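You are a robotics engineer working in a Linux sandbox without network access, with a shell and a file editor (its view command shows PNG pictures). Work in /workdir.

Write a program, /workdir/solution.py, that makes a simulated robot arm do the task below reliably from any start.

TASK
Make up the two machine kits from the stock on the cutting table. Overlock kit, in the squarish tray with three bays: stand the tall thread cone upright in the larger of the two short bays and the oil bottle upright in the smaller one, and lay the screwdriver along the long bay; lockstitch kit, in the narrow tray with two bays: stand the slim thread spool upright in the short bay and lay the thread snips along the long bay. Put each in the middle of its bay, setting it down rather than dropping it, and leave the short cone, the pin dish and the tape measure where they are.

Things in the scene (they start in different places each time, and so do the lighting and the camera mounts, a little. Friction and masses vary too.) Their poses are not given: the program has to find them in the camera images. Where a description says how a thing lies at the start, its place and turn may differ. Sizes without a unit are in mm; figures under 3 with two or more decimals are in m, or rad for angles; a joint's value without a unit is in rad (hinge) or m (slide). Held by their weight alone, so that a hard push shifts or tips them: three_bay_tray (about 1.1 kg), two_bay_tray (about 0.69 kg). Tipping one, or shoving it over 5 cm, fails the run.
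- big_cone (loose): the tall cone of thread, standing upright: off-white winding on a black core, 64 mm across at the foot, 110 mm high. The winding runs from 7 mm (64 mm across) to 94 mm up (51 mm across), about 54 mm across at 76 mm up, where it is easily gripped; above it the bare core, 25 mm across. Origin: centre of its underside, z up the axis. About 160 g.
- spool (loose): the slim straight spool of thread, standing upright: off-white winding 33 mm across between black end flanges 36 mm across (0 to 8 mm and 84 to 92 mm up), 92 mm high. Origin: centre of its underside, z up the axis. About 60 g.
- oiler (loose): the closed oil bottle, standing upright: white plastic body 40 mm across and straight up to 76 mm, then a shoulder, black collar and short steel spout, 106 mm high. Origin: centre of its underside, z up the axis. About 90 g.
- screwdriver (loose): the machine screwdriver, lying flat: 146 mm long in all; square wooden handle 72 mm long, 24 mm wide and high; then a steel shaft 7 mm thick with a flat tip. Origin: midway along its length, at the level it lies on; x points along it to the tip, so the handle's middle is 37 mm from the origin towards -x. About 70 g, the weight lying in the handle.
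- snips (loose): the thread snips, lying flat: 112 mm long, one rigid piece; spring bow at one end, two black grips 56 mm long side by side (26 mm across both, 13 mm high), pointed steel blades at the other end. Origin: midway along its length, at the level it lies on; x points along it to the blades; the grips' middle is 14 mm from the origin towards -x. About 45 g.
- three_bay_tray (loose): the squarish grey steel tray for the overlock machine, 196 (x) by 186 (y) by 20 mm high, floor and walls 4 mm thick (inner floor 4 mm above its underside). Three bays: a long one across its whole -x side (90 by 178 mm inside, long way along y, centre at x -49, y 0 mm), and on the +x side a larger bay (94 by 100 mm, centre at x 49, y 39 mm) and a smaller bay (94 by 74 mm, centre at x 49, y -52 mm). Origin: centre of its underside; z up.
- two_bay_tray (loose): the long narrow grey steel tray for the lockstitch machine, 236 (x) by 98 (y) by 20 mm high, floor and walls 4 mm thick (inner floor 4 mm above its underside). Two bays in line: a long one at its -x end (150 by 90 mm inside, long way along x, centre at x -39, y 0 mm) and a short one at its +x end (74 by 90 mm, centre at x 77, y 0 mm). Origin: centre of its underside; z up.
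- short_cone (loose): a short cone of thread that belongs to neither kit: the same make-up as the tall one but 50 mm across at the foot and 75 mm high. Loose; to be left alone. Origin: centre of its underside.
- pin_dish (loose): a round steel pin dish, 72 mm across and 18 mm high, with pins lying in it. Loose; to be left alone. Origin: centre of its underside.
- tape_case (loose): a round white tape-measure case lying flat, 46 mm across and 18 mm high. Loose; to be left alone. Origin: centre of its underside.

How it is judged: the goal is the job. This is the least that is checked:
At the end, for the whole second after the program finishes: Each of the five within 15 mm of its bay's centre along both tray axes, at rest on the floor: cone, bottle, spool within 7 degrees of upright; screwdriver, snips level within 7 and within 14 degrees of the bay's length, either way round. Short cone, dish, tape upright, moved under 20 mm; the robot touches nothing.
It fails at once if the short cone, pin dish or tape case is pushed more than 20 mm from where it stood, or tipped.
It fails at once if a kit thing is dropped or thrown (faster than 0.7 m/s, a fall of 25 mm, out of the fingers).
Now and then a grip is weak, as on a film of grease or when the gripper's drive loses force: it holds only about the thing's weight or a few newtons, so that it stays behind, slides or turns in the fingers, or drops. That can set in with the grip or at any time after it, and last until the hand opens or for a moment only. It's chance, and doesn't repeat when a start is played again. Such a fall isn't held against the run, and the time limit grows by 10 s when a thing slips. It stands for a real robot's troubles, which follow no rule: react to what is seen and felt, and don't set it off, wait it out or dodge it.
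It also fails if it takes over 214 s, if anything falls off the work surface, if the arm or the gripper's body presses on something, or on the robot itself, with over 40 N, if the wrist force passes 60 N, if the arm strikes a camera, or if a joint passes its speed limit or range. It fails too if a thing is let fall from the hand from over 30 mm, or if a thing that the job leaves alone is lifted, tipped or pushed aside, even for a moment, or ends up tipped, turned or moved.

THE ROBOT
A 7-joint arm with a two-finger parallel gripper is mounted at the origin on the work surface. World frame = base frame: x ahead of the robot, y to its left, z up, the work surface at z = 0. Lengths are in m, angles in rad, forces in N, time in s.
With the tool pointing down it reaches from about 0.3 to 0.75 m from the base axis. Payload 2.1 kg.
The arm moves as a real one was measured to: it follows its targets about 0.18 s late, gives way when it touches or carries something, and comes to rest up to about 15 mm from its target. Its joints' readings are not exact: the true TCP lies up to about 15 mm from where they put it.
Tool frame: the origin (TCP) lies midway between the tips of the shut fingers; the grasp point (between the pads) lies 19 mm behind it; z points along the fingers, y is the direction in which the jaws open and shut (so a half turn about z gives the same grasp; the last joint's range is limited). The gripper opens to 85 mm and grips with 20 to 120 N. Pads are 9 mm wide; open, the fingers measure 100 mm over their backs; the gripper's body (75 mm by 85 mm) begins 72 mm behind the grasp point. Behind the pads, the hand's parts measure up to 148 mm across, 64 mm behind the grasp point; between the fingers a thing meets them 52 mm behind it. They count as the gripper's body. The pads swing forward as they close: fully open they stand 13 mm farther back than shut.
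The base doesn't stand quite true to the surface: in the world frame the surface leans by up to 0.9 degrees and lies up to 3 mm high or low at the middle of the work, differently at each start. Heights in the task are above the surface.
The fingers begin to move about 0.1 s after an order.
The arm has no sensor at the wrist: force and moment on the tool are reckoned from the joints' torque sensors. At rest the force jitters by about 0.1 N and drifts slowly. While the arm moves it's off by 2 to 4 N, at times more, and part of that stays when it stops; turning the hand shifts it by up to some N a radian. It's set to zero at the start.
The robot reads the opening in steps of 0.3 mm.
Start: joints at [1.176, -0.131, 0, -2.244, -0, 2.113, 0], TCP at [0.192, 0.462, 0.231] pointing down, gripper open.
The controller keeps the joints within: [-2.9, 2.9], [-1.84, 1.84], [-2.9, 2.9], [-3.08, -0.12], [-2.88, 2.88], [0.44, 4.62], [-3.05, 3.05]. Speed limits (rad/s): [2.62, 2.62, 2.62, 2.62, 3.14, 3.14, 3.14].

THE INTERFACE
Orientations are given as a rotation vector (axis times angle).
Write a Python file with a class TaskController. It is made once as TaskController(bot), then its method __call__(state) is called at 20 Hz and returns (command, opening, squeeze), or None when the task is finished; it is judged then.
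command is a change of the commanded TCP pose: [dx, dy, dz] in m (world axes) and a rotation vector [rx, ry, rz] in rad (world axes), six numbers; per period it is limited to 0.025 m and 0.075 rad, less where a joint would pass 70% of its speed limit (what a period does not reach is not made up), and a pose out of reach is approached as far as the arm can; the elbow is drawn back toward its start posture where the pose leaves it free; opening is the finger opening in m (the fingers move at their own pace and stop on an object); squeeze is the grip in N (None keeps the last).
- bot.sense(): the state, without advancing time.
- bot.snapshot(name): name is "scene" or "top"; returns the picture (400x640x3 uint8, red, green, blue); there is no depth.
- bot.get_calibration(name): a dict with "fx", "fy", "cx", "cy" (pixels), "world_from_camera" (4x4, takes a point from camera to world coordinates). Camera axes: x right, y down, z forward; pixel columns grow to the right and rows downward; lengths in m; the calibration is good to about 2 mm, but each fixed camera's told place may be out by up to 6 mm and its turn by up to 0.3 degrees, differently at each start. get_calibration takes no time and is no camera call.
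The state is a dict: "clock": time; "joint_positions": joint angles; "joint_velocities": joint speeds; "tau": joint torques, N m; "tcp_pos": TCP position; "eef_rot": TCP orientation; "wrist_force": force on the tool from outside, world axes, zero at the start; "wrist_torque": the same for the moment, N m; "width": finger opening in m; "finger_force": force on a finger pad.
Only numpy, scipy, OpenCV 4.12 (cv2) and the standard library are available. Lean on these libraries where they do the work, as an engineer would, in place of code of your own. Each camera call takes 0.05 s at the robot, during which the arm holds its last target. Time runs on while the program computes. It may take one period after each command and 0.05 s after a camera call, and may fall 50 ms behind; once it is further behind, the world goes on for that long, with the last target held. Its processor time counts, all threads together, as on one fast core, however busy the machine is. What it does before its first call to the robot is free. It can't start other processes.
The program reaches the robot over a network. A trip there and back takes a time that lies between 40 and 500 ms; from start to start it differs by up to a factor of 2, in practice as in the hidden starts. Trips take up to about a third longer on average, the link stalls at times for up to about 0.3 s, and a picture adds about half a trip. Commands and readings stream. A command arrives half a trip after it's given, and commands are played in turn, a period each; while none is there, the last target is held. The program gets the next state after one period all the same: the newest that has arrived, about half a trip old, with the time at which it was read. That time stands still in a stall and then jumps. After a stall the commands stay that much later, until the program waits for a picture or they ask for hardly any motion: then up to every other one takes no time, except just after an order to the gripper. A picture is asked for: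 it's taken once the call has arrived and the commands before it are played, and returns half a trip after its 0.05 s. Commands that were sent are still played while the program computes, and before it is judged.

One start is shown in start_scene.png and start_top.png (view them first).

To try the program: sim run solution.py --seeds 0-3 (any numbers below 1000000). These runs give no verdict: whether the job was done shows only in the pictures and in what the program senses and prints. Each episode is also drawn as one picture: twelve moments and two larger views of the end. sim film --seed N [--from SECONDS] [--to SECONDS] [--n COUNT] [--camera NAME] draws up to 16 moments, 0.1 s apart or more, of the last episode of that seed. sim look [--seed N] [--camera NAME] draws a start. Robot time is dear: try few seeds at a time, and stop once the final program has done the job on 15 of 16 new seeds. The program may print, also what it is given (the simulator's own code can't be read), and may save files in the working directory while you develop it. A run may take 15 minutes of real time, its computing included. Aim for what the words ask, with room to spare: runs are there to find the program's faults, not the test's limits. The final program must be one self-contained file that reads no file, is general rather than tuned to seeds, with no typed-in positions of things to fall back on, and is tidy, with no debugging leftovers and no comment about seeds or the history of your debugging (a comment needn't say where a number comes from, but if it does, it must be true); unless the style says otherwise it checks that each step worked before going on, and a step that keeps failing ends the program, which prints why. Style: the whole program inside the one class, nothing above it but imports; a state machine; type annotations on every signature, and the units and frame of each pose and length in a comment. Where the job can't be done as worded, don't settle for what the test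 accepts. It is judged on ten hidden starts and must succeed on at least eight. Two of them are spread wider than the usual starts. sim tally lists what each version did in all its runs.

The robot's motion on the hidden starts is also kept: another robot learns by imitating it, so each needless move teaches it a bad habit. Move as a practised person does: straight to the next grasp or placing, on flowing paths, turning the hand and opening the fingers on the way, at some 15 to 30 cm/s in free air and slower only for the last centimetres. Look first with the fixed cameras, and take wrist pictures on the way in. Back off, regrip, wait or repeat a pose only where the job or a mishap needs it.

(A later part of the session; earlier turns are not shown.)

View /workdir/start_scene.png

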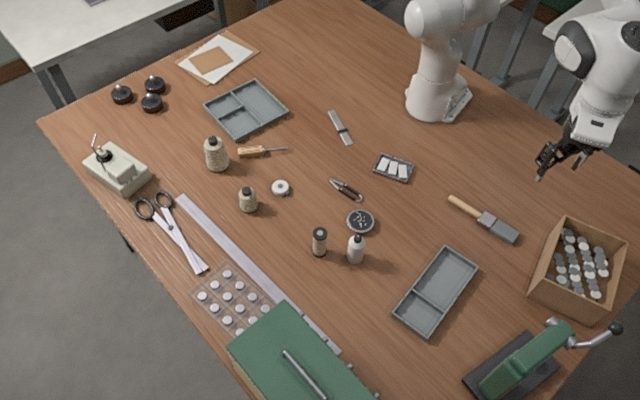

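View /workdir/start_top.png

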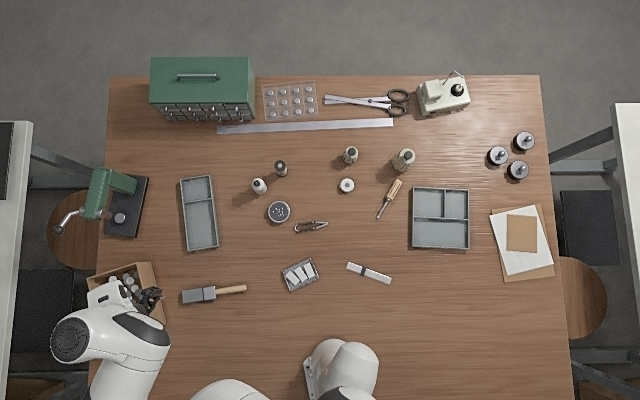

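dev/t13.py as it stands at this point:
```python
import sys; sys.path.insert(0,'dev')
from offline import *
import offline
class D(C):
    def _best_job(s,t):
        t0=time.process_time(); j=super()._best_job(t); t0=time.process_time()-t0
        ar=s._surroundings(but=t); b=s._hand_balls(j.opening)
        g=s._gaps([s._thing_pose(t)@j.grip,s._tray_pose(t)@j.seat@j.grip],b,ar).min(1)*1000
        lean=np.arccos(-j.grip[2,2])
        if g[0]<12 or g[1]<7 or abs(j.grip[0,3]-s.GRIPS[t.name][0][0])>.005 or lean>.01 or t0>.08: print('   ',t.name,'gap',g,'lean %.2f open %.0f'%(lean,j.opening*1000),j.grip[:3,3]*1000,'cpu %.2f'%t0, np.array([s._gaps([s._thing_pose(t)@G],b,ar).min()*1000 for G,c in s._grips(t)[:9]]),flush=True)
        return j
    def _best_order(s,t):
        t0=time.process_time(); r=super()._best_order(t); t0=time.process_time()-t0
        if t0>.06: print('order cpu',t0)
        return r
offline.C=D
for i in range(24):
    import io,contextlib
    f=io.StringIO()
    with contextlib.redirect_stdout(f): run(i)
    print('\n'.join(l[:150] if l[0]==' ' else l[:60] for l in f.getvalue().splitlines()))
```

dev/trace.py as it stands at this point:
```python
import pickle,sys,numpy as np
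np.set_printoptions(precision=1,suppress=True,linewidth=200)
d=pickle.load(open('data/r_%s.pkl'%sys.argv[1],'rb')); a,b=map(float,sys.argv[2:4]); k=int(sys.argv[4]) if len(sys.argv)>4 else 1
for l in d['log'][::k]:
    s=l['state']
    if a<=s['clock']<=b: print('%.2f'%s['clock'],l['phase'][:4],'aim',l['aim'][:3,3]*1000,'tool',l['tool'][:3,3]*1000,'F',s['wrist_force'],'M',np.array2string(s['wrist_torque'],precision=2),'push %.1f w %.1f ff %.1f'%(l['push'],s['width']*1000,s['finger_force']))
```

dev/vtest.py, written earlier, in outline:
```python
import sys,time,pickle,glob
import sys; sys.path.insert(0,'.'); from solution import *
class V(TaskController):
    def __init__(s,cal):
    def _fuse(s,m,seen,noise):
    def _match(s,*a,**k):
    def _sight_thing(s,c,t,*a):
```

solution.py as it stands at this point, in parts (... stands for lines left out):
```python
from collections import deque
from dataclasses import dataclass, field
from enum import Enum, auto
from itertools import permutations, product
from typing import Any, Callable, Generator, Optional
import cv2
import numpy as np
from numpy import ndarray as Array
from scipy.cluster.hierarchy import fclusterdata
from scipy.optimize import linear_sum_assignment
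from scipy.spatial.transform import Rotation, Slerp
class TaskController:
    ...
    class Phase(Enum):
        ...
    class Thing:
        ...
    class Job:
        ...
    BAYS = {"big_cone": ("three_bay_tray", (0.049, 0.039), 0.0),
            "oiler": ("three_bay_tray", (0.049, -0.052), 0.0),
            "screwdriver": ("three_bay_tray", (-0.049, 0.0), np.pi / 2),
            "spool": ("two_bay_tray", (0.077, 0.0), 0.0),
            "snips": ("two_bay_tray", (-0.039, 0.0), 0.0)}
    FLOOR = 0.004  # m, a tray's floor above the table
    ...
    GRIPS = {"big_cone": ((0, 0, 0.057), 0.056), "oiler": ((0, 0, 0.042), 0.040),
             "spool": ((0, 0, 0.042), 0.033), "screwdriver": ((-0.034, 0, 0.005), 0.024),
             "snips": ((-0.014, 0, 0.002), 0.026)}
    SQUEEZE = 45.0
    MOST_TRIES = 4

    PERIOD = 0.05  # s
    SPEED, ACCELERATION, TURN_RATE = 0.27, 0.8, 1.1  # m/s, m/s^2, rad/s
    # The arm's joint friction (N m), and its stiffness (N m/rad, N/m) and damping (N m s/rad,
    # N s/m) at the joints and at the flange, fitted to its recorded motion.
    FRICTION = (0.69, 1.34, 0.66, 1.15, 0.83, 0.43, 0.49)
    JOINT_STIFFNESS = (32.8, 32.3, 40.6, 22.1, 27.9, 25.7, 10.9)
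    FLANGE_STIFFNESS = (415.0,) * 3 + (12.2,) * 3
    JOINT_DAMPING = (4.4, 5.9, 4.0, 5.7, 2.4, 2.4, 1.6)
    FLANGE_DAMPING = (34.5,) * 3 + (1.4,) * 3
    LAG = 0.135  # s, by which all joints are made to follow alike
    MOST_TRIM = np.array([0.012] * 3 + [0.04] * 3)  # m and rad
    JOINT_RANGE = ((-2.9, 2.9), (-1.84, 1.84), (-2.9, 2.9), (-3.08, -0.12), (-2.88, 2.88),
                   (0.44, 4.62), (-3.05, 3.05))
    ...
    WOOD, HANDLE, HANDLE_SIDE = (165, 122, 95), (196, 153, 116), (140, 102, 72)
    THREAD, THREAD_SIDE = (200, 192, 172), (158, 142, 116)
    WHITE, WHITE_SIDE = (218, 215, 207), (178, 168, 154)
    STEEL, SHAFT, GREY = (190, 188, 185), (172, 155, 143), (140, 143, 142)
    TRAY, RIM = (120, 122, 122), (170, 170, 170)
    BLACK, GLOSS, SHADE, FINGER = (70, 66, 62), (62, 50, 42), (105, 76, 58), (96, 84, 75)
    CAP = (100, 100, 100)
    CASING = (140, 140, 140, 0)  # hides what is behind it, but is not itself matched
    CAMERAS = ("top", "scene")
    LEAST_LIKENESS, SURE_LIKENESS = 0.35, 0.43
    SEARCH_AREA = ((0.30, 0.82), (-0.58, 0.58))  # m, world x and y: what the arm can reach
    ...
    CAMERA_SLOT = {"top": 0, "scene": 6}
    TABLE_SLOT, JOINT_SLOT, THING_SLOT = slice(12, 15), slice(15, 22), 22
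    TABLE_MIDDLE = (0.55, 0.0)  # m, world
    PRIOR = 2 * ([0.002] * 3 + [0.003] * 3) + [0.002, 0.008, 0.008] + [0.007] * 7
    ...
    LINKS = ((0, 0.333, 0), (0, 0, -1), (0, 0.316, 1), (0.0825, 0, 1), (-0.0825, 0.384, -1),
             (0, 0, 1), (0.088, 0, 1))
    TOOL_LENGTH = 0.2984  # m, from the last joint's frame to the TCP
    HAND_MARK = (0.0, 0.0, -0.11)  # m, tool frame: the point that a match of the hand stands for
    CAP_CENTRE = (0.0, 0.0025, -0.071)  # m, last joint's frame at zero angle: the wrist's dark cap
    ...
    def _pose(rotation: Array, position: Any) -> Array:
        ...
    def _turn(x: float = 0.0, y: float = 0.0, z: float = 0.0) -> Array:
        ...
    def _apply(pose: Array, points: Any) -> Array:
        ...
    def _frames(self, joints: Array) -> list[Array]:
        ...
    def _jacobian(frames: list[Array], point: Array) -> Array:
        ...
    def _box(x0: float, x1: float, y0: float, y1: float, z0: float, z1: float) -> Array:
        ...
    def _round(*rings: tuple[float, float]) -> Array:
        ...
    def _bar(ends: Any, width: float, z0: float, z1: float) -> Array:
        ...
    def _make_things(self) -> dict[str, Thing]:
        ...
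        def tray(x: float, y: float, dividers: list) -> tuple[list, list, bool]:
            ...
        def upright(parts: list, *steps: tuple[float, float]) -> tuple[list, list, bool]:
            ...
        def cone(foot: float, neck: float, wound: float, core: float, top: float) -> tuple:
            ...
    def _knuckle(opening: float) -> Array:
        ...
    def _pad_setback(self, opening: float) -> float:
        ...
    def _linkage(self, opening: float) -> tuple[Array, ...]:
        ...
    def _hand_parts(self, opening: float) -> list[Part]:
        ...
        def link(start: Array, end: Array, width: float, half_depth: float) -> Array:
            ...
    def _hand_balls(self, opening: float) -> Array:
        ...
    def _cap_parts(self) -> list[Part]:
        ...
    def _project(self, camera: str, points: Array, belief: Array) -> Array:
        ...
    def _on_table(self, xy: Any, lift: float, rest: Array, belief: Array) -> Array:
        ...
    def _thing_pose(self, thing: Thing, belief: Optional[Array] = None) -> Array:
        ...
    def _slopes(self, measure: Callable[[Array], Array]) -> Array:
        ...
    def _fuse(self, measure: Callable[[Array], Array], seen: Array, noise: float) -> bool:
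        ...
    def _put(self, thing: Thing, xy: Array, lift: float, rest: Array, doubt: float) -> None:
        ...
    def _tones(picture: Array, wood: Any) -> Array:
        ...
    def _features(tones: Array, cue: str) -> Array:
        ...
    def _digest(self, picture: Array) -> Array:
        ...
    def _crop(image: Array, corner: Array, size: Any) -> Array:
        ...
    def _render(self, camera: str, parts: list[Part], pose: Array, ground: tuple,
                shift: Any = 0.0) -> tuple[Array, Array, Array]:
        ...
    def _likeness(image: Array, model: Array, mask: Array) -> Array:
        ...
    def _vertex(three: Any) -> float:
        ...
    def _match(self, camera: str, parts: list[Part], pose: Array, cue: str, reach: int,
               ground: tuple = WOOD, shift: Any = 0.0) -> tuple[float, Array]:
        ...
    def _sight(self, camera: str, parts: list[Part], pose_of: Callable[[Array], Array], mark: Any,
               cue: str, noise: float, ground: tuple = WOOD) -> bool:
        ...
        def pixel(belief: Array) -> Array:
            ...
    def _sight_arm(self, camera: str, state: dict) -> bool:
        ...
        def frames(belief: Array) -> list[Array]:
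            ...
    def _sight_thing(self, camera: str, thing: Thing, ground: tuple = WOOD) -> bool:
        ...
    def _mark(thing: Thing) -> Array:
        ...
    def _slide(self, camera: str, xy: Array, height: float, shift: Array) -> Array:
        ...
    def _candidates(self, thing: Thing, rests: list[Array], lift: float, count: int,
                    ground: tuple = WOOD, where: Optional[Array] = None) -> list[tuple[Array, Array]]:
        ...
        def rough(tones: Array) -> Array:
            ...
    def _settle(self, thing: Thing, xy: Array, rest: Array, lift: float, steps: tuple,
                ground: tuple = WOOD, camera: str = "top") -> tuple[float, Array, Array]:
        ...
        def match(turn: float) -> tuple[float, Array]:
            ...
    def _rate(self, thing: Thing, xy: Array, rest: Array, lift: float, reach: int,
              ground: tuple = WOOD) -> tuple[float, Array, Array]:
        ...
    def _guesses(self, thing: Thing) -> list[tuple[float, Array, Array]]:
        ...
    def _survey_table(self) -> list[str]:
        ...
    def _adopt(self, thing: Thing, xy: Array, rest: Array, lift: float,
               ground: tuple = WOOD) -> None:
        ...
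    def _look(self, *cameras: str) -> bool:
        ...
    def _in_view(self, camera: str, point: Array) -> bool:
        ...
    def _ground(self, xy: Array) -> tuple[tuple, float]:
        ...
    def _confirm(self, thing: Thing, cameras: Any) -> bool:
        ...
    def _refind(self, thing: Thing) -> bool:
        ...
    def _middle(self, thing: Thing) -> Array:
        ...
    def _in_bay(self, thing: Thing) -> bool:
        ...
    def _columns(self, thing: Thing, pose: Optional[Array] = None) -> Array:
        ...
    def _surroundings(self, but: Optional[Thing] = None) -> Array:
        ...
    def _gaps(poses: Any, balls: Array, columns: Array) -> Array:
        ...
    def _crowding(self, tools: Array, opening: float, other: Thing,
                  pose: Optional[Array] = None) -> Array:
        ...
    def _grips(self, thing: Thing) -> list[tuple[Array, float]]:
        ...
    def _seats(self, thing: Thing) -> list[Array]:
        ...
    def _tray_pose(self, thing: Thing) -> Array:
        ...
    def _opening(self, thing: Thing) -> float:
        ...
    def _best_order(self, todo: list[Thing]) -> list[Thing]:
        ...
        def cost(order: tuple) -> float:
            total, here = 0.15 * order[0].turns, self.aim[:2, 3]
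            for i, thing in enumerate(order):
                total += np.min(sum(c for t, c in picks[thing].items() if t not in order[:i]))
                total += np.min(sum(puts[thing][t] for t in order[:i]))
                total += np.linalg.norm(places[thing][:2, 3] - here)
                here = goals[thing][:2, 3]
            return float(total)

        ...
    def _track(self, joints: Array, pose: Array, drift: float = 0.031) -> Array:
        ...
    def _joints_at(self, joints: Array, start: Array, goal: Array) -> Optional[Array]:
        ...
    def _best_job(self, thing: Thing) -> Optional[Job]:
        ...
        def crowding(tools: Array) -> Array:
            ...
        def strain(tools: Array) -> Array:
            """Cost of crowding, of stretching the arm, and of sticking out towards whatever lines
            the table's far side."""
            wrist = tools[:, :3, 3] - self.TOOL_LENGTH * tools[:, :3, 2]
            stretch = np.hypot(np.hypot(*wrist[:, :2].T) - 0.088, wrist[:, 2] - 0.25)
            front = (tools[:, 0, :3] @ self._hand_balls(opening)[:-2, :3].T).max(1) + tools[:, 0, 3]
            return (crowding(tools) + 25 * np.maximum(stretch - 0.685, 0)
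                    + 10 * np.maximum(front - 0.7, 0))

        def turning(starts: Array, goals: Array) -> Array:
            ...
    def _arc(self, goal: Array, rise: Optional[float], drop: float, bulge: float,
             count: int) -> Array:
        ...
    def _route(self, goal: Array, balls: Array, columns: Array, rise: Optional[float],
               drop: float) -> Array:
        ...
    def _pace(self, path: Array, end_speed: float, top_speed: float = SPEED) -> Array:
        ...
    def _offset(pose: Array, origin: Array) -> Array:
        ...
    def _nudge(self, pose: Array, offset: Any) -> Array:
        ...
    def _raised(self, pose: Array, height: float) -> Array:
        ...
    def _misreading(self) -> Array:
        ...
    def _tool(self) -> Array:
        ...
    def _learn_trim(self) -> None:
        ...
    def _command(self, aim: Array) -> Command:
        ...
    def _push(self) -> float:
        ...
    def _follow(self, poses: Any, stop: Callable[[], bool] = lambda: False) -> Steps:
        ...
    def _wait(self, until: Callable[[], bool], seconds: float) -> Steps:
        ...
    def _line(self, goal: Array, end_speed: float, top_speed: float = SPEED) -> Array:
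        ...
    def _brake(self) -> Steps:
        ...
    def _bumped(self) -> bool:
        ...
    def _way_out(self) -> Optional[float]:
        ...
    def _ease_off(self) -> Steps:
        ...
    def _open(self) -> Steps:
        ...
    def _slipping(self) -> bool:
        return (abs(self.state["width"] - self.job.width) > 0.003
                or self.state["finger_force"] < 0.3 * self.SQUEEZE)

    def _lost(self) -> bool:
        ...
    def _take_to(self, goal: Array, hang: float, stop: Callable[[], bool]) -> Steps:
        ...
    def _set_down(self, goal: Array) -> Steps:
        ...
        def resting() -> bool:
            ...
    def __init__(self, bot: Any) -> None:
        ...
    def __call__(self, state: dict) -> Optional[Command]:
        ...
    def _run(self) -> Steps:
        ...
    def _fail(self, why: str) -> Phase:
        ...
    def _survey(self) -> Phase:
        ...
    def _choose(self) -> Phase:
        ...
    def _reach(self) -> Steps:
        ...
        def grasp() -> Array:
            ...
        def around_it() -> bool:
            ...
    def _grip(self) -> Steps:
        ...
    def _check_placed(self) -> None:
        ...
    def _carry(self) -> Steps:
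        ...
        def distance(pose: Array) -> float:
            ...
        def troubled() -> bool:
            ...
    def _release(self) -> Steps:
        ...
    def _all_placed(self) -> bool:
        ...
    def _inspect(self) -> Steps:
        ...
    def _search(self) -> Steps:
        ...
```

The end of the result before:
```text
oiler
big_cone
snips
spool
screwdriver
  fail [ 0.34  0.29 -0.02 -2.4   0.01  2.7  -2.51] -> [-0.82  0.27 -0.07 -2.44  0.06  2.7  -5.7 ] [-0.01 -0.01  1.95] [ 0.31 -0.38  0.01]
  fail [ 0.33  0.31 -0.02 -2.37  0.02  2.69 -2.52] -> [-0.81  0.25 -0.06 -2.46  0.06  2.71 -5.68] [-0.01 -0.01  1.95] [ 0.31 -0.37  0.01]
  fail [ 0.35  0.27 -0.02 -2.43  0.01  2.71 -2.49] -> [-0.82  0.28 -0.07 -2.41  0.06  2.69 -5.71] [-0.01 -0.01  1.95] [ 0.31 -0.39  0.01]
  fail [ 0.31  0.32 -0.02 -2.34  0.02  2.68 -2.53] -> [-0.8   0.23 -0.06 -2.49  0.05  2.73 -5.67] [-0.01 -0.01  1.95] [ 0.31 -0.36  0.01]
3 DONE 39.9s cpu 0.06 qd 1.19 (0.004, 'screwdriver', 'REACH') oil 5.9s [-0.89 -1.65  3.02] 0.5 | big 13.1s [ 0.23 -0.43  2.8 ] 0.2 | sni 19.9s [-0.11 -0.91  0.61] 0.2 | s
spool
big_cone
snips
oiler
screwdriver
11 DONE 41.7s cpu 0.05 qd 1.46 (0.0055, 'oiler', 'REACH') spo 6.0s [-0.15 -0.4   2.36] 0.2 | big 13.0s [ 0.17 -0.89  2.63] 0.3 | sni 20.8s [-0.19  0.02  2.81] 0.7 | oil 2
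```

```bash
cd /workdir; export OPENBLAS_NUM_THREADS=1; python3 - <<'E'
s=open('solution.py').read()
def rep(a,b,n=1):
    global s
    assert s.count(a)==n,(s.count(a),a)
    s=s.replace(a,b)
rep("total += np.min(sum(puts[thing][t] for t in order[:i]))","total += 2 * np.min(sum(puts[thing][t] for t in order[:i]))")
rep('''            """Cost of crowding, of stretching the arm, and of sticking out towards whatever lines
            the table's far side."""
''','''            """Cost of crowding, of twisting the wrist, of stretching the arm, and of sticking out
            towards whatever lines the table's far side."""
            twist = np.angle((tools[:, 0, 3] + 1j * tools[:, 1, 3])
                             / (tools[:, 0, 0] + 1j * tools[:, 1, 0]))
''')
rep('''            return (crowding(tools) + 25 * np.maximum(stretch - 0.685, 0)
''','''            return (crowding(tools) + 0.004 * twist ** 4 + 25 * np.maximum(stretch - 0.685, 0)
''')
open('solution.py','w').write(s)
E
python3 dev/t13.py | cut -c1-100; sim run dev/logged.py --seeds 11,14,2,3
```

```text
0 DONE 43.6s cpu 0.05 qd 0.87 (0.0023, 'big_cone', 'REACH') 
1 DONE 39.0s cpu 0.05 qd 1.29 (0.0047, 'spool', 'REACH') sni
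2 DONE 41.0s cpu 0.05 qd 0.99 (0.0058, 'spool', 'REACH') oil
3 DONE 41.8s cpu 0.04 qd 1.51 (0.0025, 'screwdriver', 'REACH
4 DONE 41.7s cpu 0.04 qd 0.69 (0.0086, 'screwdriver', 'REACH
5 DONE 39.7s cpu 0.05 qd 1.41 (0.0041, 'big_cone', 'REACH') 
6 DONE 40.6s cpu 0.05 qd 0.97 (0.008, 'snips', 'INSPECT') oi
    screwdriver gap [18.3 11.5] lean 0.00 open 48 [-14.   0.   5.] cpu 0.02 [20.9 24.4 19.  29.4 18.
7 DONE 39.7s cpu 0.05 qd 0.82 (0.0051, 'oiler', 'REACH') spo
8 DONE 42.7s cpu 0.05 qd 1.38 (0.0042, 'big_cone', 'REACH') 
9 DONE 39.7s cpu 0.05 qd 1.36 (0.0041, 'oiler', 'REACH') spo
10 DONE 44.0s cpu 0.05 qd 1.34 (0.0034, 'oiler', 'REACH') bi
    snips gap [10.7 12. ] lean 0.12 open 42 [-14.    0.    4.6] cpu 0.02 [ 1.2  1.2  1.3  1.4  2.3  
    screwdriver gap [98.5 11.1] lean 0.00 open 48 [-14.   0.   5.] cpu 0.02 [110.  102.5 108.2  95.4
11 DONE 41.7s cpu 0.05 qd 1.46 (0.0055, 'oiler', 'REACH') sp
12 DONE 41.2s cpu 0.05 qd 0.93 (0.0081, 'screwdriver', 'REAC
13 DONE 41.3s cpu 0.04 qd 1.40 (0.0043, 'oiler', 'REACH') sp
    spool gap [25.2 33.3] lean 0.30 open 63 [ 3.8  2.2 42.7] cpu 0.02 [26.7 24.1 24.1 26.6 32.7 34.9
14 DONE 42.8s cpu 0.04 qd 1.43 (0.0071, 'screwdriver', 'REAC
    screwdriver gap [16. 12.] lean 0.00 open 48 [-24.   0.   5.] cpu 0.02 [12.3 10.6 16.  11.3 20.  
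15 DONE 42.7s cpu 0.05 qd 1.40 (0.0053, 'spool', 'REACH') bi
    screwdriver gap [35.3 10.6] lean 0.00 open 48 [-14.   0.   5.] cpu 0.02 [18.2 11.2 26.5  6.6 35.
16 DONE 42.7s cpu 0.04 qd 0.98 (0.0085, 'screwdriver', 'REAC
17 DONE 42.1s cpu 0.05 qd 1.08 (0.008, 'screwdriver', 'REACH
18 DONE 40.5s cpu 0.05 qd 1.35 (0.0061, 'snips', 'REACH') sp
    spool gap [50. 34.] lean 0.30 open 63 [ 2.2 -3.8 42.7] cpu 0.02 [44.7 38.7 34.4 32.2 31.8 33.2 3
19 DONE 41.4s cpu 0.04 qd 1.06 (0.0046, 'snips', 'REACH') bi
20 DONE 44.8s cpu 0.04 qd 1.37 (0.0077, 'snips', 'REACH') bi
21 DONE 45.5s cpu 0.04 qd 1.24 (0.0054, 'screwdriver', 'REAC
22 DONE 39.2s cpu 0.05 qd 1.40 (0.0057, 'spool', 'REACH') sn
23 DONE 41.7s cpu 0.05 qd 1.40 (0.0057, 'spool', 'REACH') bi
seed 11: ran (41.96 s, 1.73 s of it while the program computed)
  peaks (forces smoothed over 0.04 s; joint_speed as a share of its limit): {'wrist_N': 8.55, 'joint_speed': 0.37}
  printed:
          look True [-0.2  1.3] [0.1 1.8] [0.9 0.2] step [-4.1  2.5 -5.2]
    7.8 CARRY spool err [-1.3 -0.3  1.8] w 33.9 ff 45 push -1.2 cpu 0.05
    11.1 RELEASE spool err [-0.8  1.  -4.2] w 33.9 ff 45 push 1.0 cpu 0.00
          confirm[] spool False 0.76 [ 0.1 -0.2] up 1.0 [ 486.7 -264.5]
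    14.4 CARRY big_cone err [-1.3  0.4  0.5] w 52.2 ff 50 push 0.2 cpu 0.05
    18.0 RELEASE big_cone err [-0.5  3.1 -4.8] w 52.2 ff 50 push 3.2 cpu 0.00
          look False [-1.7 -1.4] step [0.5 0.7 0.4]
    21.7 CARRY snips err [-0.8 -0.2  3.6] w 23.2 ff 45 push 0.0 cpu 0.07
    24.7 RELEASE snips err [-1.7 -1.7 -4.1] w 23.2 ff 46 push 6.9 cpu 0.00
          confirm['scene'] snips False 0.39 [0.1 0.1] yaw 0.0 [ 374.5 -234.5]
    28.6 CARRY oiler err [-1.5  0.6  0.4] w 38.4 ff 46 push -0.2 cpu 0.07
    32.0 RELEASE oiler err [-1.4  0.7 -4.4] w 38.4 ff 46 push 2.2 cpu 0.00
    35.5 CARRY screwdriver err [-0.3 -1.2  1.7] w 22.5 ff 43 push -0.2 cpu 0.08
    38.2 RELEASE screwdriver err [-0.8  0.5 -5.1] w 22.5 ff 43 push 4.6 cpu 0.00
    38.6 INSPECT screwdriver err [-1.6 -0.5 -3.8] w 34.6 ff 0 push 0.9 cpu 0.03
          confirm['scene'] big_cone True 0.71 [-1.4 -1. ] up 1.0 [583.9 365.2]
          confirm['top', 'scene'] oiler True 0.60 [2.2 0.9] up 1.0 [558.6 279.6]
          confirm['scene'] screwdriver True 0.73 [0.1 2.3] yaw -90.7 [481.1 362.5]
          confirm['top', 'scene'] spool True 0.47 [ 3.4 -2.8] up 1.0 [ 489.2 -267.6]
          confirm['top', 'scene'] snips True 0.47 [2.3 0.8] yaw 0.4 [ 376.8 -234.4]
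    40.4 DONE screwdriver err [ 1.1  1.1 -0.3] w 48.1 ff 0 push -1.0 cpu 0.16
    id 773286 joints [ 2.1  5.3  6.5 -3.8 10.2  1.  -0. ]
seed 14: ran (41.28 s, 1.65 s of it while the program computed)
  peaks (forces smoothed over 0.04 s; joint_speed as a share of its limit): {'wrist_N': 10.2, 'joint_speed': 0.45}
  printed:
          look True [-2.3  1.2] [-0.6 -0.3] [0.2 0.1] step [-4.6  2.9 -3.1]
    6.8 CARRY snips err [-0.2  0.3  0.7] w 23.5 ff 46 push 0.0 cpu 0.05
    10.0 RELEASE snips err [-2.2  2.1 -4.1] w 23.5 ff 46 push 2.7 cpu 0.00
          look True [-0.9 -1. ] [ 0.7 -0.6] step [-0.7  1.3 -0.2]
    13.2 CARRY screwdriver err [-0.9 -1.2  2.7] w 21.8 ff 47 push -0.3 cpu 0.08
    16.9 RELEASE screwdriver err [-2.  -2.8 -6. ] w 21.8 ff 47 push 0.9 cpu 0.01
    20.3 CARRY big_cone err [-0.1  2.3  0.3] w 52.6 ff 51 push 2.3 cpu 0.08
    22.7 RELEASE big_cone err [ 1.1  0.8 -5.4] w 52.6 ff 50 push 2.1 cpu 0.00
    26.4 CARRY spool err [-0.   1.3  0.8] w 30.8 ff 48 push -0.8 cpu 0.06
    29.9 RELEASE spool err [-0.5  0.7 -4.4] w 30.8 ff 48 push 1.4 cpu 0.00
    33.6 CARRY oiler err [-0.3 -0.9  0.5] w 38.4 ff 47 push 0.7 cpu 0.06
    37.6 RELEASE oiler err [-2.1 -1.5 -6.1] w 38.4 ff 47 push 2.8 cpu 0.00
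    38.0 INSPECT oiler err [-1.9 -1.1 -4.7] w 48.1 ff 0 push 2.1 cpu 0.02
          confirm['top', 'scene'] big_cone True 0.59 [-1.5  0.1] up 1.0 [ 610.3 -328.8]
          confirm['scene'] oiler True 0.45 [4.7 3.2] up 1.0 [ 638.4 -412.4]
          confirm['scene'] screwdriver True 0.44 [2.3 6.8] yaw 91.8 [ 527.2 -383.8]
          confirm['top', 'scene'] spool True 0.56 [ 4.  -0.1] up 1.0 [666.9 418.6]
          confirm['top', 'scene'] snips True 0.54 [ 0.3 -0.4] yaw -0.2 [548.8 399.8]
    39.7 DONE oiler err [ 2.9 -1.7 -2.8] w 69.9 ff 0 push -1.7 cpu 0.14
    id 59871 joints [ 2.2  4.4  8.1 -3.5  9.1 -1.5  0.1]
seed 2: ran (42.47 s, 1.64 s of it while the program computed)
  peaks (forces smoothed over 0.04 s; joint_speed as a share of its limit): {'wrist_N': 9.47, 'joint_speed': 0.3}
  printed:
          look True [-1.8 -0. ] [0. 1.] [0.8 0.4] step [-4.   4.9 -3.3]
    7.5 CARRY oiler err [-0.1  0.3  0.7] w 38.1 ff 46 push -1.5 cpu 0.04
    10.2 RELEASE oiler err [-0.4 -1.7 -4.7] w 38.1 ff 47 push 3.3 cpu 0.00
    13.9 CARRY screwdriver err [-0.8 -1.4  3.6] w 21.8 ff 47 push -0.5 cpu 0.05
    17.0 RELEASE screwdriver err [-1.1 -0.6 -4.3] w 21.8 ff 47 push 1.5 cpu 0.00
    21.0 CARRY snips err [-0.9  0.5  0.8] w 23.5 ff 45 push -0.7 cpu 0.08
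    24.3 RELEASE snips err [-0.9 -1.5 -5.9] w 23.5 ff 46 push 9.1 cpu 0.00
    28.0 CARRY spool err [-0.9 -0.3  1.5] w 31.8 ff 61 push 0.8 cpu 0.08
    30.9 RELEASE spool err [ 0.6 -0.7 -5.7] w 31.8 ff 59 push 2.3 cpu 0.00
          look True [10.3 -8.9]! [-0.2 -0.5] step [ 0.  -0.1  0.4]
    34.7 CARRY big_cone err [-0.6  2.1  0.2] w 52.6 ff 50 push 1.0 cpu 0.05
    38.5 RELEASE big_cone err [-2.3 -0.4 -4.9] w 52.6 ff 50 push 2.7 cpu 0.00
          look False [-0.  -0.5] step [0.1 0.1 0.1]
    39.0 INSPECT big_cone err [-1.9 -0.7 -2.5] w 67.1 ff 0 push 1.9 cpu 0.03
          confirm['scene'] big_cone True 0.63 [1.9 2.1] up 1.0 [530.1 360.8]
          confirm['scene'] oiler True 0.52 [-1.3  1.6] up 1.0 [501. 274.]
          confirm['scene'] screwdriver True 0.64 [-2.7 -3.9] yaw -92.2 [419.  346.9]
          confirm['top', 'scene'] spool True 0.58 [-0.6 -1.7] up 1.0 [ 591.  -330.9]
          confirm['top', 'scene'] snips True 0.50 [3. 1.] yaw 178.6 [ 485.  -293.3]
    40.9 DONE big_cone err [ 1.9  1.1 -0.9] w 85.1 ff 0 push -1.2 cpu 0.15
    id 525605 joints [ 2.2  2.5  4.9 -3.5  6.3  1.2  0. ]
seed 3: ran (41.05 s, 1.48 s of it while the program computed)
  peaks (forces smoothed over 0.04 s; joint_speed as a share of its limit): {'wrist_N': 15.08, 'joint_speed': 0.47}
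  printed:
          look True [-1.9 -1. ] [-0.   0.6] [0.8 0.3] step [-2.4  4.9 -2.5]
    7.4 CARRY oiler err [0.2 0.9 0.7] w 38.1 ff 46 push 2.3 cpu 0.05
    10.6 RELEASE oiler err [-1.2 -0.3 -2.5] w 39.1 ff 15 push 2.2 cpu 0.00
    14.1 CARRY big_cone err [-1.5  1.   0.9] w 52.2 ff 50 push -1.6 cpu 0.06
    16.3 RELEASE big_cone err [-0.5 -0.5 -2.8] w 50.2 ff 49 push 5.2 cpu 0.00
    19.9 CARRY snips err [-1.1  0.4  0.9] w 23.5 ff 45 push 0.1 cpu 0.05
    23.5 RELEASE snips err [-1.7  1.7 -6.8] w 23.5 ff 45 push 1.8 cpu 0.00
    26.6 CARRY spool err [-0.4 -1.7  1. ] w 31.8 ff 43 push 0.8 cpu 0.10
    29.0 RELEASE spool err [ 1.9  2.5 -6.1] w 31.8 ff 44 push 2.6 cpu 0.00
    32.4 CARRY screwdriver err [-1.1 -0.1  1.5] w 21.8 ff 46 push -1.0 cpu 0.05
    37.5 RELEASE screwdriver err [-0.9  0.9 -2.6] w 23.5 ff 14 push 2.7 cpu 0.00
    37.9 INSPECT screwdriver err [-1.1  0.5 -1.7] w 34.3 ff 0 push 2.0 cpu 0.02
          confirm['top', 'scene'] big_cone True 0.60 [0.6 1.4] up 1.0 [ 403.6 -297. ]
          confirm['scene'] oiler True 0.54 [3.1 0.6] up 1.0 [ 411.1 -388.5]
          confirm['scene'] screwdriver True 0.48 [3.1 7.5] yaw 90.0 [ 310.1 -335.1]
          confirm['top', 'scene'] spool True 0.45 [-0.9 -1.4] up 1.0 [656.1 345.6]
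          confirm['top', 'scene'] snips True 0.52 [-0. -2.] yaw 2.3 [543.9 371.4]
    39.5 DONE screwdriver err [ 1.9 -1.  -1. ] w 48.1 ff 0 push -1.6 cpu 0.14
    id 364808 joints [ 6.3  2.6  1.  -2.7  7.  -0.4  0. ]
seed 2 drawn, picture: /workdir/pics/film_35_2.png
seed 3 drawn, picture: /workdir/pics/film_35_3.png
seed 11 drawn, picture: /workdir/pics/film_35_11.png
seed 14 drawn, picture: /workdir/pics/film_35_14.png
4 run
```

```bash
cd /workdir; python3 dev/trace.py 364808 7.3 11 3 | cut -c1-12,60-170; python3 dev/trace.py 364808 14 16.6 2 | cut -c1-12,40-170;  python3 dev/trace.py 364808 32.3 38 4 | cut -c1-170
cat > dev/endview.py <<'E'
import sys; sys.path.insert(0,'dev')
from vtest import *
rows=[]
for k in sys.argv[1:]:
    d=pickle.load(open(f'data/r_{k}.pkl','rb')); v=V(d['cal']); s=d['shots'][0]
    v.pictures={n:v._digest(s[n]) for n in v.CAMERAS}; v._survey_table(); s=d['shots'][-1]; row=[]
    for cam in v.CAMERAS:
        for tn in('three_bay_tray','two_bay_tray'):
            items=[]
            for name,b in v.BAYS.items():
                if b[0]==tn:
                    t=v.things[name]; items+=[(t.parts[-3:-2] if t.turns else t.parts[-1:],v._tray_pose(t)@S) for S in v._seats(t)[:2 if t.turns else 1]]
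            im=draw(v,s[cam],cam,items,4); u=v._project(cam,v._thing_pose(v.things[tn])[:3,3]+[0,0,.03],v.belief)
            row.append(v._crop(im,np.round(u*4-200),(400,400)))
    rows.append(np.hstack(row))
cv2.imwrite('pics/f.png',np.vstack(rows))
E
python3 dev/endview.py 364808 59871 773286
```

View /workdir/pics/f.png

```text
7.53 CARR aiF [-1.5 -1.5  0.7] M [-0.08  0.19 -0.03] push 1.3 w 38.1 ff 45.7
7.67 CARR aiF [-1.1 -1.8  0.5] M [-0.27  0.12 -0.04] push 1.0 w 38.1 ff 45.7
7.83 CARR aiF [-0.3 -1.5 -3.8] M [-0.14  0.11 -0.04] push -3.2 w 38.1 ff 45.6
7.97 CARR aiF [-0.1 -1.  -5.4] M [-0.15  0.15 -0.04] push -5.4 w 38.1 ff 45.5
8.13 CARR ai2] F [-0.6 -2.3 -3.8] M [-0.21  0.15 -0.06] push -4.4 w 39.1 ff 16.1
8.28 CARR ai ] F [ 0.5  0.8 -3.3] M [ 0.03  0.11 -0.03] push -4.4 w 39.1 ff 15.9
8.43 CARR ai47.3] F [ 1.   0.  -2.4] M [-0.    0.05 -0.05] push -3.3 w 39.1 ff 15.9
8.57 CARR ai56.2] F [ 1.9  0.9 -3.7] M [ 0.    0.06 -0.01] push -4.0 w 39.1 ff 15.9
8.73 CARR ai57.5] F [-0.1  1.3 -2.6] M [0.04 0.1  0.06] push 0.6 w 39.1 ff 15.9
8.88 CARR ai55.2] F [ 0.1 -0.3 -2.6] M [-0.04  0.09 -0.01] push 1.2 w 39.1 ff 15.9
9.03 CARR ai51.2] F [ 1.2  0.1 -2.4] M [-0.02  0.01 -0.01] push 1.7 w 39.1 ff 15.9
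9.18 CARR ai43.8] F [ 0.2 -0.5 -2.4] M [-0.05  0.09 -0.02] push 1.2 w 39.1 ff 15.9
9.32 CARR ai33.9] F [-0.4  0.1 -2.2] M [0.   0.12 0.02] push 1.0 w 39.1 ff 15.9
9.47 CARR ai20.1] F [ 0.1 -1.3 -1.5] M [-0.11  0.08 -0.04] push 1.0 w 39.1 ff 15.9
9.62 CARR ai01. ] F [ 0.4 -1.8 -1.5] M [-0.16  0.08 -0.05] push 1.0 w 39.1 ff 15.9
9.78 CARR ai79.4] F [-0.3 -2.1 -1.7] M [-0.16  0.1  -0.05] push 1.1 w 39.1 ff 15.9
9.93 CARR ai61.9] F [-0.  -2.  -1.5] M [-0.12  0.04 -0.07] push 0.9 w 39.1 ff 15.9
10.07 CARR a 51.1] F [ 0.  -0.5 -1.8] M [-0.02  0.05 -0.02] push 0.7 w 39.1 ff 15.9
10.23 CARR a 45.3] F [-0.  -1.7 -1.5] M [-0.09  0.05 -0.06] push 0.7 w 39.1 ff 15.9
10.38 CARR a 42.4] F [-0.3 -1.6 -1.9] M [-0.09  0.08 -0.05] push 0.1 w 39.1 ff 15.9
10.53 CARR a 40.7] F [-1.2 -0.4  0.6] M [ 0.09  0.19 -0.03] push 2.2 w 39.1 ff 15.4
10.98 REAC a 39. ] F [-0.4 -0.9 -0.7] M [-0.05  0.11 -0.03] push 0.9 w 57.4 ff 0.0
14.18 CARR aool [ 570.4 -223.6   58.8] F [1.5 0.2 2.3] M [ 0.1  -0.26 -0.03] push 0.2 w 51.9 ff 46.2
14.28 CARR aool [ 571.1 -223.9   60.3] F [-0.5  0.5 -0. ] M [ 0.19  0.36 -0.02] push 1.3 w 51.6 ff 46.3
14.39 CARR aool [ 571.3 -224.    60.9] F [-0.5  0.3 -0.3] M [ 0.17  0.31 -0.02] push 1.0 w 51.6 ff 46.3
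14.48 CARR aool [ 571.1 -223.9   61.8] F [ 0.7 -0.6 -1.2] M [-0.17 -0.04 -0.01] push 0.5 w 51.6 ff 46.2
14.58 CARR aool [ 570.8 -224.1   66.6] F [-0.5 -1.  -1.4] M [-0.27  0.01 -0.01] push 0.3 w 50.9 ff 46.1
14.68 CARR aool [ 569.2 -223.6   75.8] F [-0.9 -0.1 -6.2] M [-0.03  0.23 -0.  ] push -4.4 w 50.2 ff 48.0
14.78 CARR aool [ 566.9 -222.7   88.9] F [-1.1 -1.6 -6.1] M [-0.13  0.25 -0.04] push -4.3 w 50.2 ff 48.0
14.88 CARR aool [ 565.8 -222.6  105.8] F [ 0.5 -1.1 -3.8] M [-0.09  0.02 -0.04] push -2.8 w 50.2 ff 48.0
14.98 CARR aool [ 562.3 -224.   122.3] F [ 0.6 -1.  -3.5] M [-0.06  0.03 -0.05] push -2.4 w 50.2 ff 48.0
15.09 CARR aool [ 551.4 -229.   135.1] F [ 1.5 -1.5 -3.9] M [-0.09 -0.02 -0.1 ] push -3.2 w 50.2 ff 48.0
15.18 CARR aool [ 533.9 -236.9  140.7] F [ 2.6 -0.5 -2.2] M [-0.01 -0.1  -0.07] push -2.0 w 50.2 ff 48.0
15.29 CARR aool [ 508.9 -250.6  142.2] F [ 1.5 -0.8 -2.1] M [-0.05 -0.03 -0.05] push -1.2 w 50.2 ff 48.0
15.38 CARR aool [ 486.1 -262.5  139.9] F [ 1.6 -1.8 -2.3] M [-0.12 -0.   -0.08] push -1.5 w 50.2 ff 48.0
15.49 CARR aool [ 459.5 -275.   133.8] F [ 1.4 -1.7 -3.7] M [-0.11  0.07 -0.07] push -2.1 w 50.2 ff 48.0
15.58 CARR aool [ 438.6 -284.1  126.3] F [ 0.2 -1.1 -2.9] M [-0.08  0.12 -0.06] push 1.3 w 50.2 ff 48.0
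15.68 CARR aool [ 419.6 -292.6  115.8] F [ 1.8 -1.2 -1.5] M [-0.07 -0.02 -0.05] push 3.5 w 50.2 ff 48.0
15.78 CARR aool [ 406.6 -298.2  103.9] F [ 1.8 -2.7 -1.8] M [-0.19 -0.02 -0.11] push 2.7 w 50.2 ff 48.0
15.88 CARR aool [ 401.  -299.8   92.2] F [ 0.1 -2.9 -1.8] M [-0.19  0.06 -0.1 ] push 2.4 w 50.2 ff 48.0
15.98 CARR aool [ 400.1 -298.7   81.6] F [ 0.8 -3.2 -1. ] M [-0.16 -0.06 -0.13] push 2.8 w 50.2 ff 48.0
16.09 CARR aool [ 400.7 -297.7   72.6] F [ 0.2 -2.8 -3.4] M [-0.16  0.06 -0.12] push -0.4 w 50.2 ff 48.0
16.18 CARR aool [ 401.9 -298.    70.2] F [-0.7 -3.  -0.7] M [-0.2   0.19 -0.11] push 17.9 w 50.2 ff 48.2
16.28 RELE aool [ 403.3 -298.4   70. ] F [-2.  -2.3  3.7] M [-0.02  0.47 -0.1 ] push 5.2 w 50.2 ff 48.7
32.42 CARR aim [475.  157.7   9.5] tool [476.1 157.8   1.9] F [-0.4 -2.6 -2.3] M [-0.08  0.07 -0.1 ] push -2.0 w 23.5 ff 14.7
32.62 CARR aim [474.6 156.2  38.1] tool [476.  157.8   1.7] F [-0.6 -2.8 -2.2] M [-0.09  0.08 -0.11] push -1.2 w 23.5 ff 13.8
32.82 CARR aim [464.4 123.5  63.9] tool [475.6 157.8   4.4] F [ 0.1 -3.  -4.1] M [-0.1   0.04 -0.12] push -2.5 w 23.5 ff 13.7
33.02 CARR aim [449.1  74.4  79.8] tool [473.4 156.7  28.5] F [ 0.5 -0.1 -3. ] M [ 0.13  0.   -0.03] push -1.9 w 23.5 ff 13.6
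33.22 CARR aim [433.3  23.8  90. ] tool [465.9 133.1  60.2] F [ 0.5  0.9 -3. ] M [0.2  0.05 0.  ] push -1.5 w 23.5 ff 13.7
33.42 CARR aim [417.4 -27.2  96.9] tool [453.3  80.6  80. ] F [ 0.4 -3.2 -1.7] M [-0.14  0.05 -0.13] push 0.2 w 23.5 ff 13.6
33.62 CARR aim [401.5 -78.5 101.5] tool [436.3  25.1  89.8] F [ 0.4 -0.5 -3.5] M [ 0.02  0.11 -0.02] push -0.5 w 23.5 ff 13.7
33.83 CARR aim [ 387.5 -123.5  103.8] tool [420.  -25.3  95.9] F [ 1.  -0.3 -2. ] M [ 0.01  0.02 -0.02] push 0.7 w 23.5 ff 13.7
34.02 CARR aim [ 379.4 -149.2  104.5] tool [404.1 -76.2 100.5] F [-0.6  0.4 -3.4] M [0.03 0.18 0.03] push 0.4 w 23.5 ff 13.7
34.22 CARR aim [ 371.4 -175.   104.6] tool [ 390.1 -121.5  103.4] F [ 1.4 -1.1 -2.1] M [-0.13  0.01 -0.04] push 0.2 w 23.5 ff 13.7
34.42 CARR aim [ 363.4 -200.7  104.2] tool [ 379.8 -149.2  103.3] F [ 0.2  0.6 -2. ] M [0.02 0.06 0.02] push 0.6 w 23.5 ff 13.6
34.62 CARR aim [ 355.4 -226.4  103.1] tool [ 372.2 -170.6  102.5] F [ 1.4  0.1 -3.7] M [-0.07  0.05 -0.03] push -0.5 w 23.5 ff 13.7
34.83 CARR aim [ 347.4 -252.1  101.4] tool [ 364.2 -196.9  101.8] F [ 1.8  0.9 -1.7] M [ 0.02 -0.05 -0.03] push 0.9 w 23.5 ff 13.7
35.02 CARR aim [ 339.4 -277.7   98.7] tool [ 356.5 -221.5  101.1] F [-0.6 -0.9 -3.1] M [-0.16  0.14 -0.01] push -0.7 w 23.5 ff 13.7
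35.23 CARR aim [ 331.5 -303.2   94.8] tool [ 348.3 -248.    99.8] F [-0.  -0.2 -1.5] M [-0.07  0.06 -0.  ] push 0.3 w 23.5 ff 13.6
35.42 CARR aim [ 323.6 -328.4   89.2] tool [ 340.4 -273.5   97.4] F [-0.7  0.1 -0.6] M [-0.02  0.09  0.04] push 1.8 w 23.5 ff 13.6
35.62 CARR aim [ 316.2 -352.3   80.7] tool [ 332.5 -299.    93.8] F [ 1.1 -1.2 -2. ] M [-0.16 -0.   -0.07] push 0.9 w 23.5 ff 13.6
35.82 CARR aim [ 309.1 -375.    60. ] tool [ 324.5 -323.7   88.9] F [ 1.1  1.  -1.3] M [ 0.   -0.03 -0.03] push 1.4 w 23.5 ff 13.7
36.02 CARR aim [ 308.9 -375.6   33.6] tool [ 317.1 -348.2   81.4] F [-0.5  1.3 -2.5] M [-0.04  0.09  0.03] push 0.4 w 23.5 ff 13.7
36.23 CARR aim [ 308.9 -375.6   18. ] tool [ 310.  -371.2   64. ] F [-2.  -0.7 -0.8] M [-0.16  0.17  0.07] push 0.6 w 23.5 ff 13.7
36.42 CARR aim [ 308.9 -375.6    9.4] tool [ 306.8 -374.8   36.2] F [-1.3  0.3 -0.4] M [-0.01  0.12  0.05] push 0.6 w 23.5 ff 13.7
36.62 CARR aim [ 308.9 -375.6    4.7] tool [ 308.2 -372.6   15.6] F [-0.3 -0.5 -1.3] M [-0.1   0.04  0.01] push -0.1 w 23.5 ff 13.6
36.83 CARR aim [ 308.9 -375.6    1.2] tool [ 309.4 -373.     6.4] F [-0.7 -0.7 -1.4] M [-0.11  0.08  0.04] push -0.0 w 23.5 ff 13.6
37.02 CARR aim [ 308.9 -375.6   -1.5] tool [ 308.8 -374.9    2.8] F [ 0.  -0.2 -1.2] M [-0.08  0.03  0.  ] push 0.3 w 23.5 ff 13.6
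37.22 CARR aim [ 308.9 -375.6   -1.5] tool [ 308.6 -376.2    0.5] F [-0.   0.5  1. ] M [ 0.04  0.1  -0.  ] push 1.9 w 23.5 ff 13.7
37.42 CARR aim [ 308.9 -375.6   -2.3] tool [ 309.5 -376.6   -0.2] F [-0.5  0.1  1.4] M [-0.02  0.16 -0.01] push 2.7 w 23.5 ff 13.7
37.92 INSP aim [ 309.  -375.8    3. ] tool [ 310.1 -376.    -1.5] F [-0.2 -0.2 -0.3] M [-0.06  0.06  0.  ] push 1.2 w 40.5 ff 0.0
```

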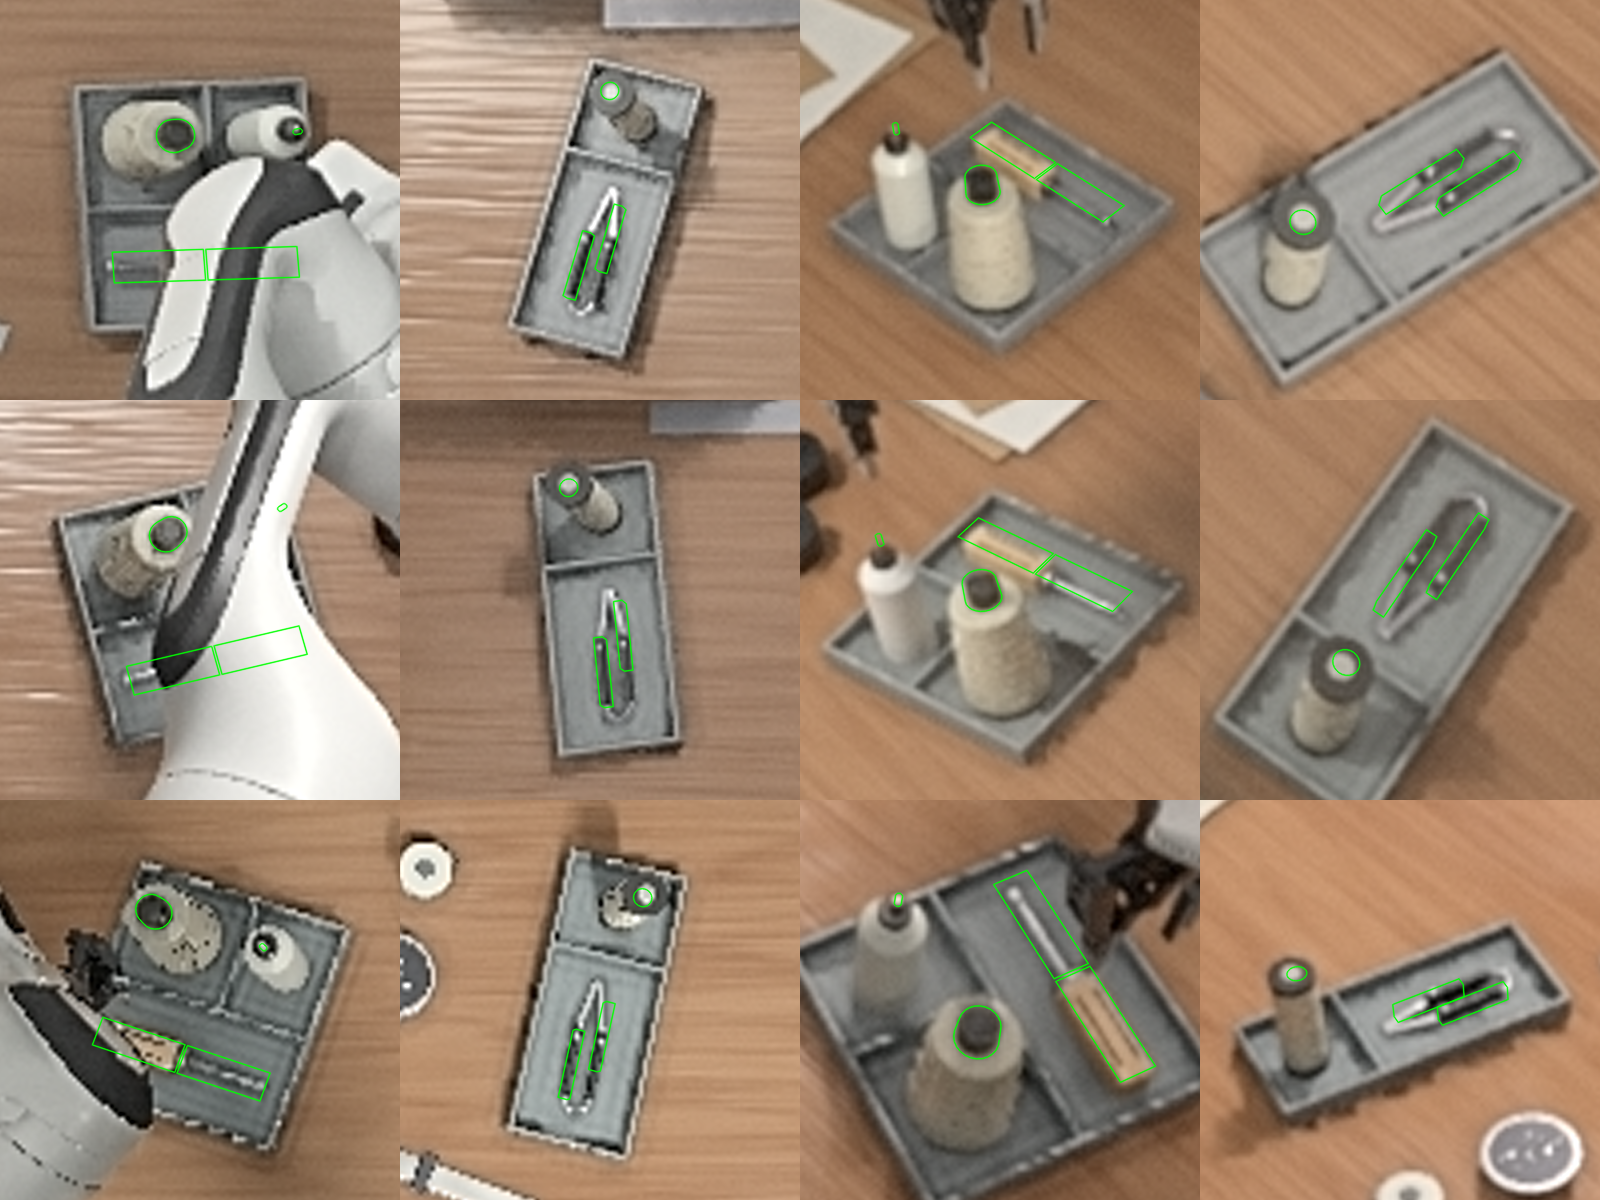

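```bash
cd /workdir; export OPENBLAS_NUM_THREADS=1; python3 - <<'E'
s=open('solution.py').read()
def rep(a,b,n=1):
    global s
    assert s.count(a)==n,(s.count(a),a)
    s=s.replace(a,b)
rep('self.state["finger_force"] < 0.3 * self.SQUEEZE)','self.state["finger_force"] < 8)')
rep("0.27, 0.8, 1.1","0.27, 0.65, 1.1")
open('solution.py','w').write(s)
E
cat > dev/inject.py <<'E'
import sys,types,numpy as np
_l=types.ModuleType("lg"); sys.modules["lg"]=_l
exec(compile(open("/workdir/dev/logged.py").read(),"logged.py","exec"),_l.__dict__)
class TaskController(_l.TaskController):
    """Lets chosen things go during their first carry, to exercise the recovery."""
    PLAN=eval(open("/workdir/dev/plan.txt").read())
    n=0; done=None
    def __call__(s,state):
        c=super().__call__(state)
        if s.done is None: s.done={}
        if c is not None and s.phase.name=="CARRY":
            nm=s.job.thing.name
            if nm in s.PLAN and s.job.thing.tries==1:
                k=s.done[nm]=s.done.get(nm,0)+1; a,n=s.PLAN[nm]
                if a<=k<a+n: return c[0],s.job.width+.006,c[2]
        return c
E
echo '{"oiler":(1,14),"snips":(22,5),"spool":(30,5)}' > dev/plan.txt; sim run dev/inject.py --seeds 4
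```

```text
seed 4: ran (62.44 s, 3.57 s of it while the program computed)
  peaks (forces smoothed over 0.04 s; joint_speed as a share of its limit): {'wrist_N': 12.51, 'joint_speed': 0.47}
  printed:
          look True [1.4 1.4] [0.1 1.1] [ 1.5 -0.3] step [-2.9  0.7 -3. ]
    7.2 CARRY big_cone err [-0.5 -0.6 -0. ] w 52.2 ff 50 push 0.0 cpu 0.05
    The big_cone slipped.
    Lost the big_cone.
    8.1 RELEASE big_cone err [-47.   25.2  10.5] w 0.7 ff 0 push -3.0 cpu 0.00
          look False [-9.5  0.8]! [-8.7  0.5]! step [0. 0. 0.]
    8.8 INSPECT big_cone err [ 0.8 -1.7 -1.4] w 64.7 ff 0 push 1.0 cpu 0.00
          confirm['scene'] big_cone True 0.71 [174.6 -33.5] up 1.0 [642.1 260.2]
    12.5 CARRY big_cone err [-0.6 -0.1  0.4] w 51.9 ff 50 push -0.8 cpu 0.04
    14.8 RELEASE big_cone err [-0.3  0.7 -4.4] w 51.9 ff 50 push 3.6 cpu 0.00
    18.8 CARRY spool err [-1.1 -1.5  2.5] w 33.9 ff 44 push -1.0 cpu 0.05
    The spool slipped.
    Lost the spool.
    21.1 RELEASE spool err [ 2.5  1.2 41.2] w 0.7 ff 0 push -0.1 cpu 0.00
          look False [0.8 6.3]! step [0. 0. 0.]
    21.6 INSPECT spool err [ 0.5 -0.8 -5.5] w 42.2 ff 0 push 0.8 cpu 0.00
          confirm['top', 'scene'] spool False 0.03 [ 12.6 502.1] up 1.0 [676.4  72.2]
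    22.4 SEARCH spool err [ 0.8 -1.9 -5.1] w 63.0 ff 0 push 0.8 cpu 0.05
          confirm['top'] big_cone True 0.64 [0.9 0.7] up 1.0 [486.5 342.2]
          confirm['top'] spool False 0.06 [ 13.2 501.3] up 1.0 [676.3  72. ]
          confirm['top'] oiler True 0.79 [ 342.2 -410.7] up 1.0 [ 666.6 -237.8]
          confirm['top'] screwdriver True 0.57 [ 284.1 -331.9] yaw 27.5 [555.3 -67.2]
          confirm['top'] snips True 0.59 [-67.9 485.4] yaw 15.2 [480.8 101.2]
          refind spool True 0.76 [ 23.  195.9] up 0.0 [ 616.8 -227.6]
          look True [-0.3 -1. ] [-5.9  2. ]! [0.2 0.4] step [-0.1  0.5  0.2]
    29.4 CARRY spool err [-1.9  0.9  1. ] w 30.8 ff 45 push -0.8 cpu 0.04
    32.9 RELEASE spool err [-0.4  1.1 -4.4] w 30.8 ff 45 push 2.1 cpu 0.00
    37.8 CARRY oiler err [-3.   0.6  1.7] w 38.1 ff 47 push -1.4 cpu 0.06
    The oiler slipped.
    39.4 RELEASE oiler err [-2.6  1.1 -2.8] w 16.3 ff 100 push 12.2 cpu 0.00
    39.8 INSPECT oiler err [ 2.9 -1.1 -2.6] w 43.6 ff 0 push -0.4 cpu 0.00
          confirm['scene'] oiler True 0.59 [ 339.8 -411.1] up 1.0 [ 663.7 -237.2]
    43.7 CARRY oiler err [-1.5 -1.5  1.4] w 38.4 ff 47 push -1.1 cpu 0.05
    47.4 RELEASE oiler err [-3.1  1.9 -4.3] w 38.4 ff 47 push 9.3 cpu 0.00
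    52.1 CARRY snips err [-5.1  4.5  0.2] w 23.5 ff 46 push 0.8 cpu 0.05
    The snips slipped.
    Lost the snips.
    53.9 RELEASE snips err [-2.1 -5.2 34.9] w 0.3 ff 0 push 0.4 cpu 0.00
          look False [0.4 3.5]! step [0. 0. 0.]
    54.4 INSPECT snips err [-3.7 -0.9 -0.4] w 34.6 ff 0 push -0.3 cpu 0.00
          confirm['top', 'scene'] snips False 0.08 [-68.  485.8] yaw 15.2 [480.4 101.3]
    55.2 SEARCH snips err [-2.7  0.8 -2.1] w 50.2 ff 0 push -1.0 cpu 0.08
          confirm['top'] big_cone True 0.63 [1.2 0.7] up 1.0 [486.3 342.6]
          confirm['top'] spool True 0.49 [ 2.3 -2.4] up 1.0 [ 551.5 -416.3]
          confirm['top'] oiler True 0.75 [5.8 3. ] up 1.0 [464.8 256.5]
          confirm['top'] screwdriver True 0.52 [ 285.7 -334.4] yaw 28.1 [555.3 -69.6]
          confirm['top'] snips False 0.07 [-67.4 486.1] yaw 15.1 [480.4 101.4]
          refind snips False 0.24 [-67.4 486.1] yaw 15.1 [480.4 101.4]
          confirm['top'] big_cone True 0.64 [1.4 0.8] up 1.0 [486.4 342.6]
          confirm['top'] spool True 0.49 [ 2.1 -2.4] up 1.0 [ 551.6 -416.2]
          confirm['top'] oiler True 0.75 [5.9 3. ] up 1.0 [464.9 256.3]
          confirm['top'] screwdriver True 0.50 [ 285.3 -334.9] yaw 27.7 [555.2 -70. ]
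          confirm['top'] snips False 0.05 [-67.3 486. ] yaw 15.1 [480.6 101.3]
          refind snips False 0.21 [-67.3 486. ] yaw 15.1 [480.6 101.3]
    Giving up: can't find the snips again.
    60.4 FAILED snips err [-2.6  0.5  3.4] w 50.2 ff 0 push -0.6 cpu 0.66
    id 122981 joints [ 2.9  2.5  3.9 -5.9 12.6 -0.6  0.1]
seed 4 drawn, picture: /workdir/pics/film_36_4.png
1 run
```

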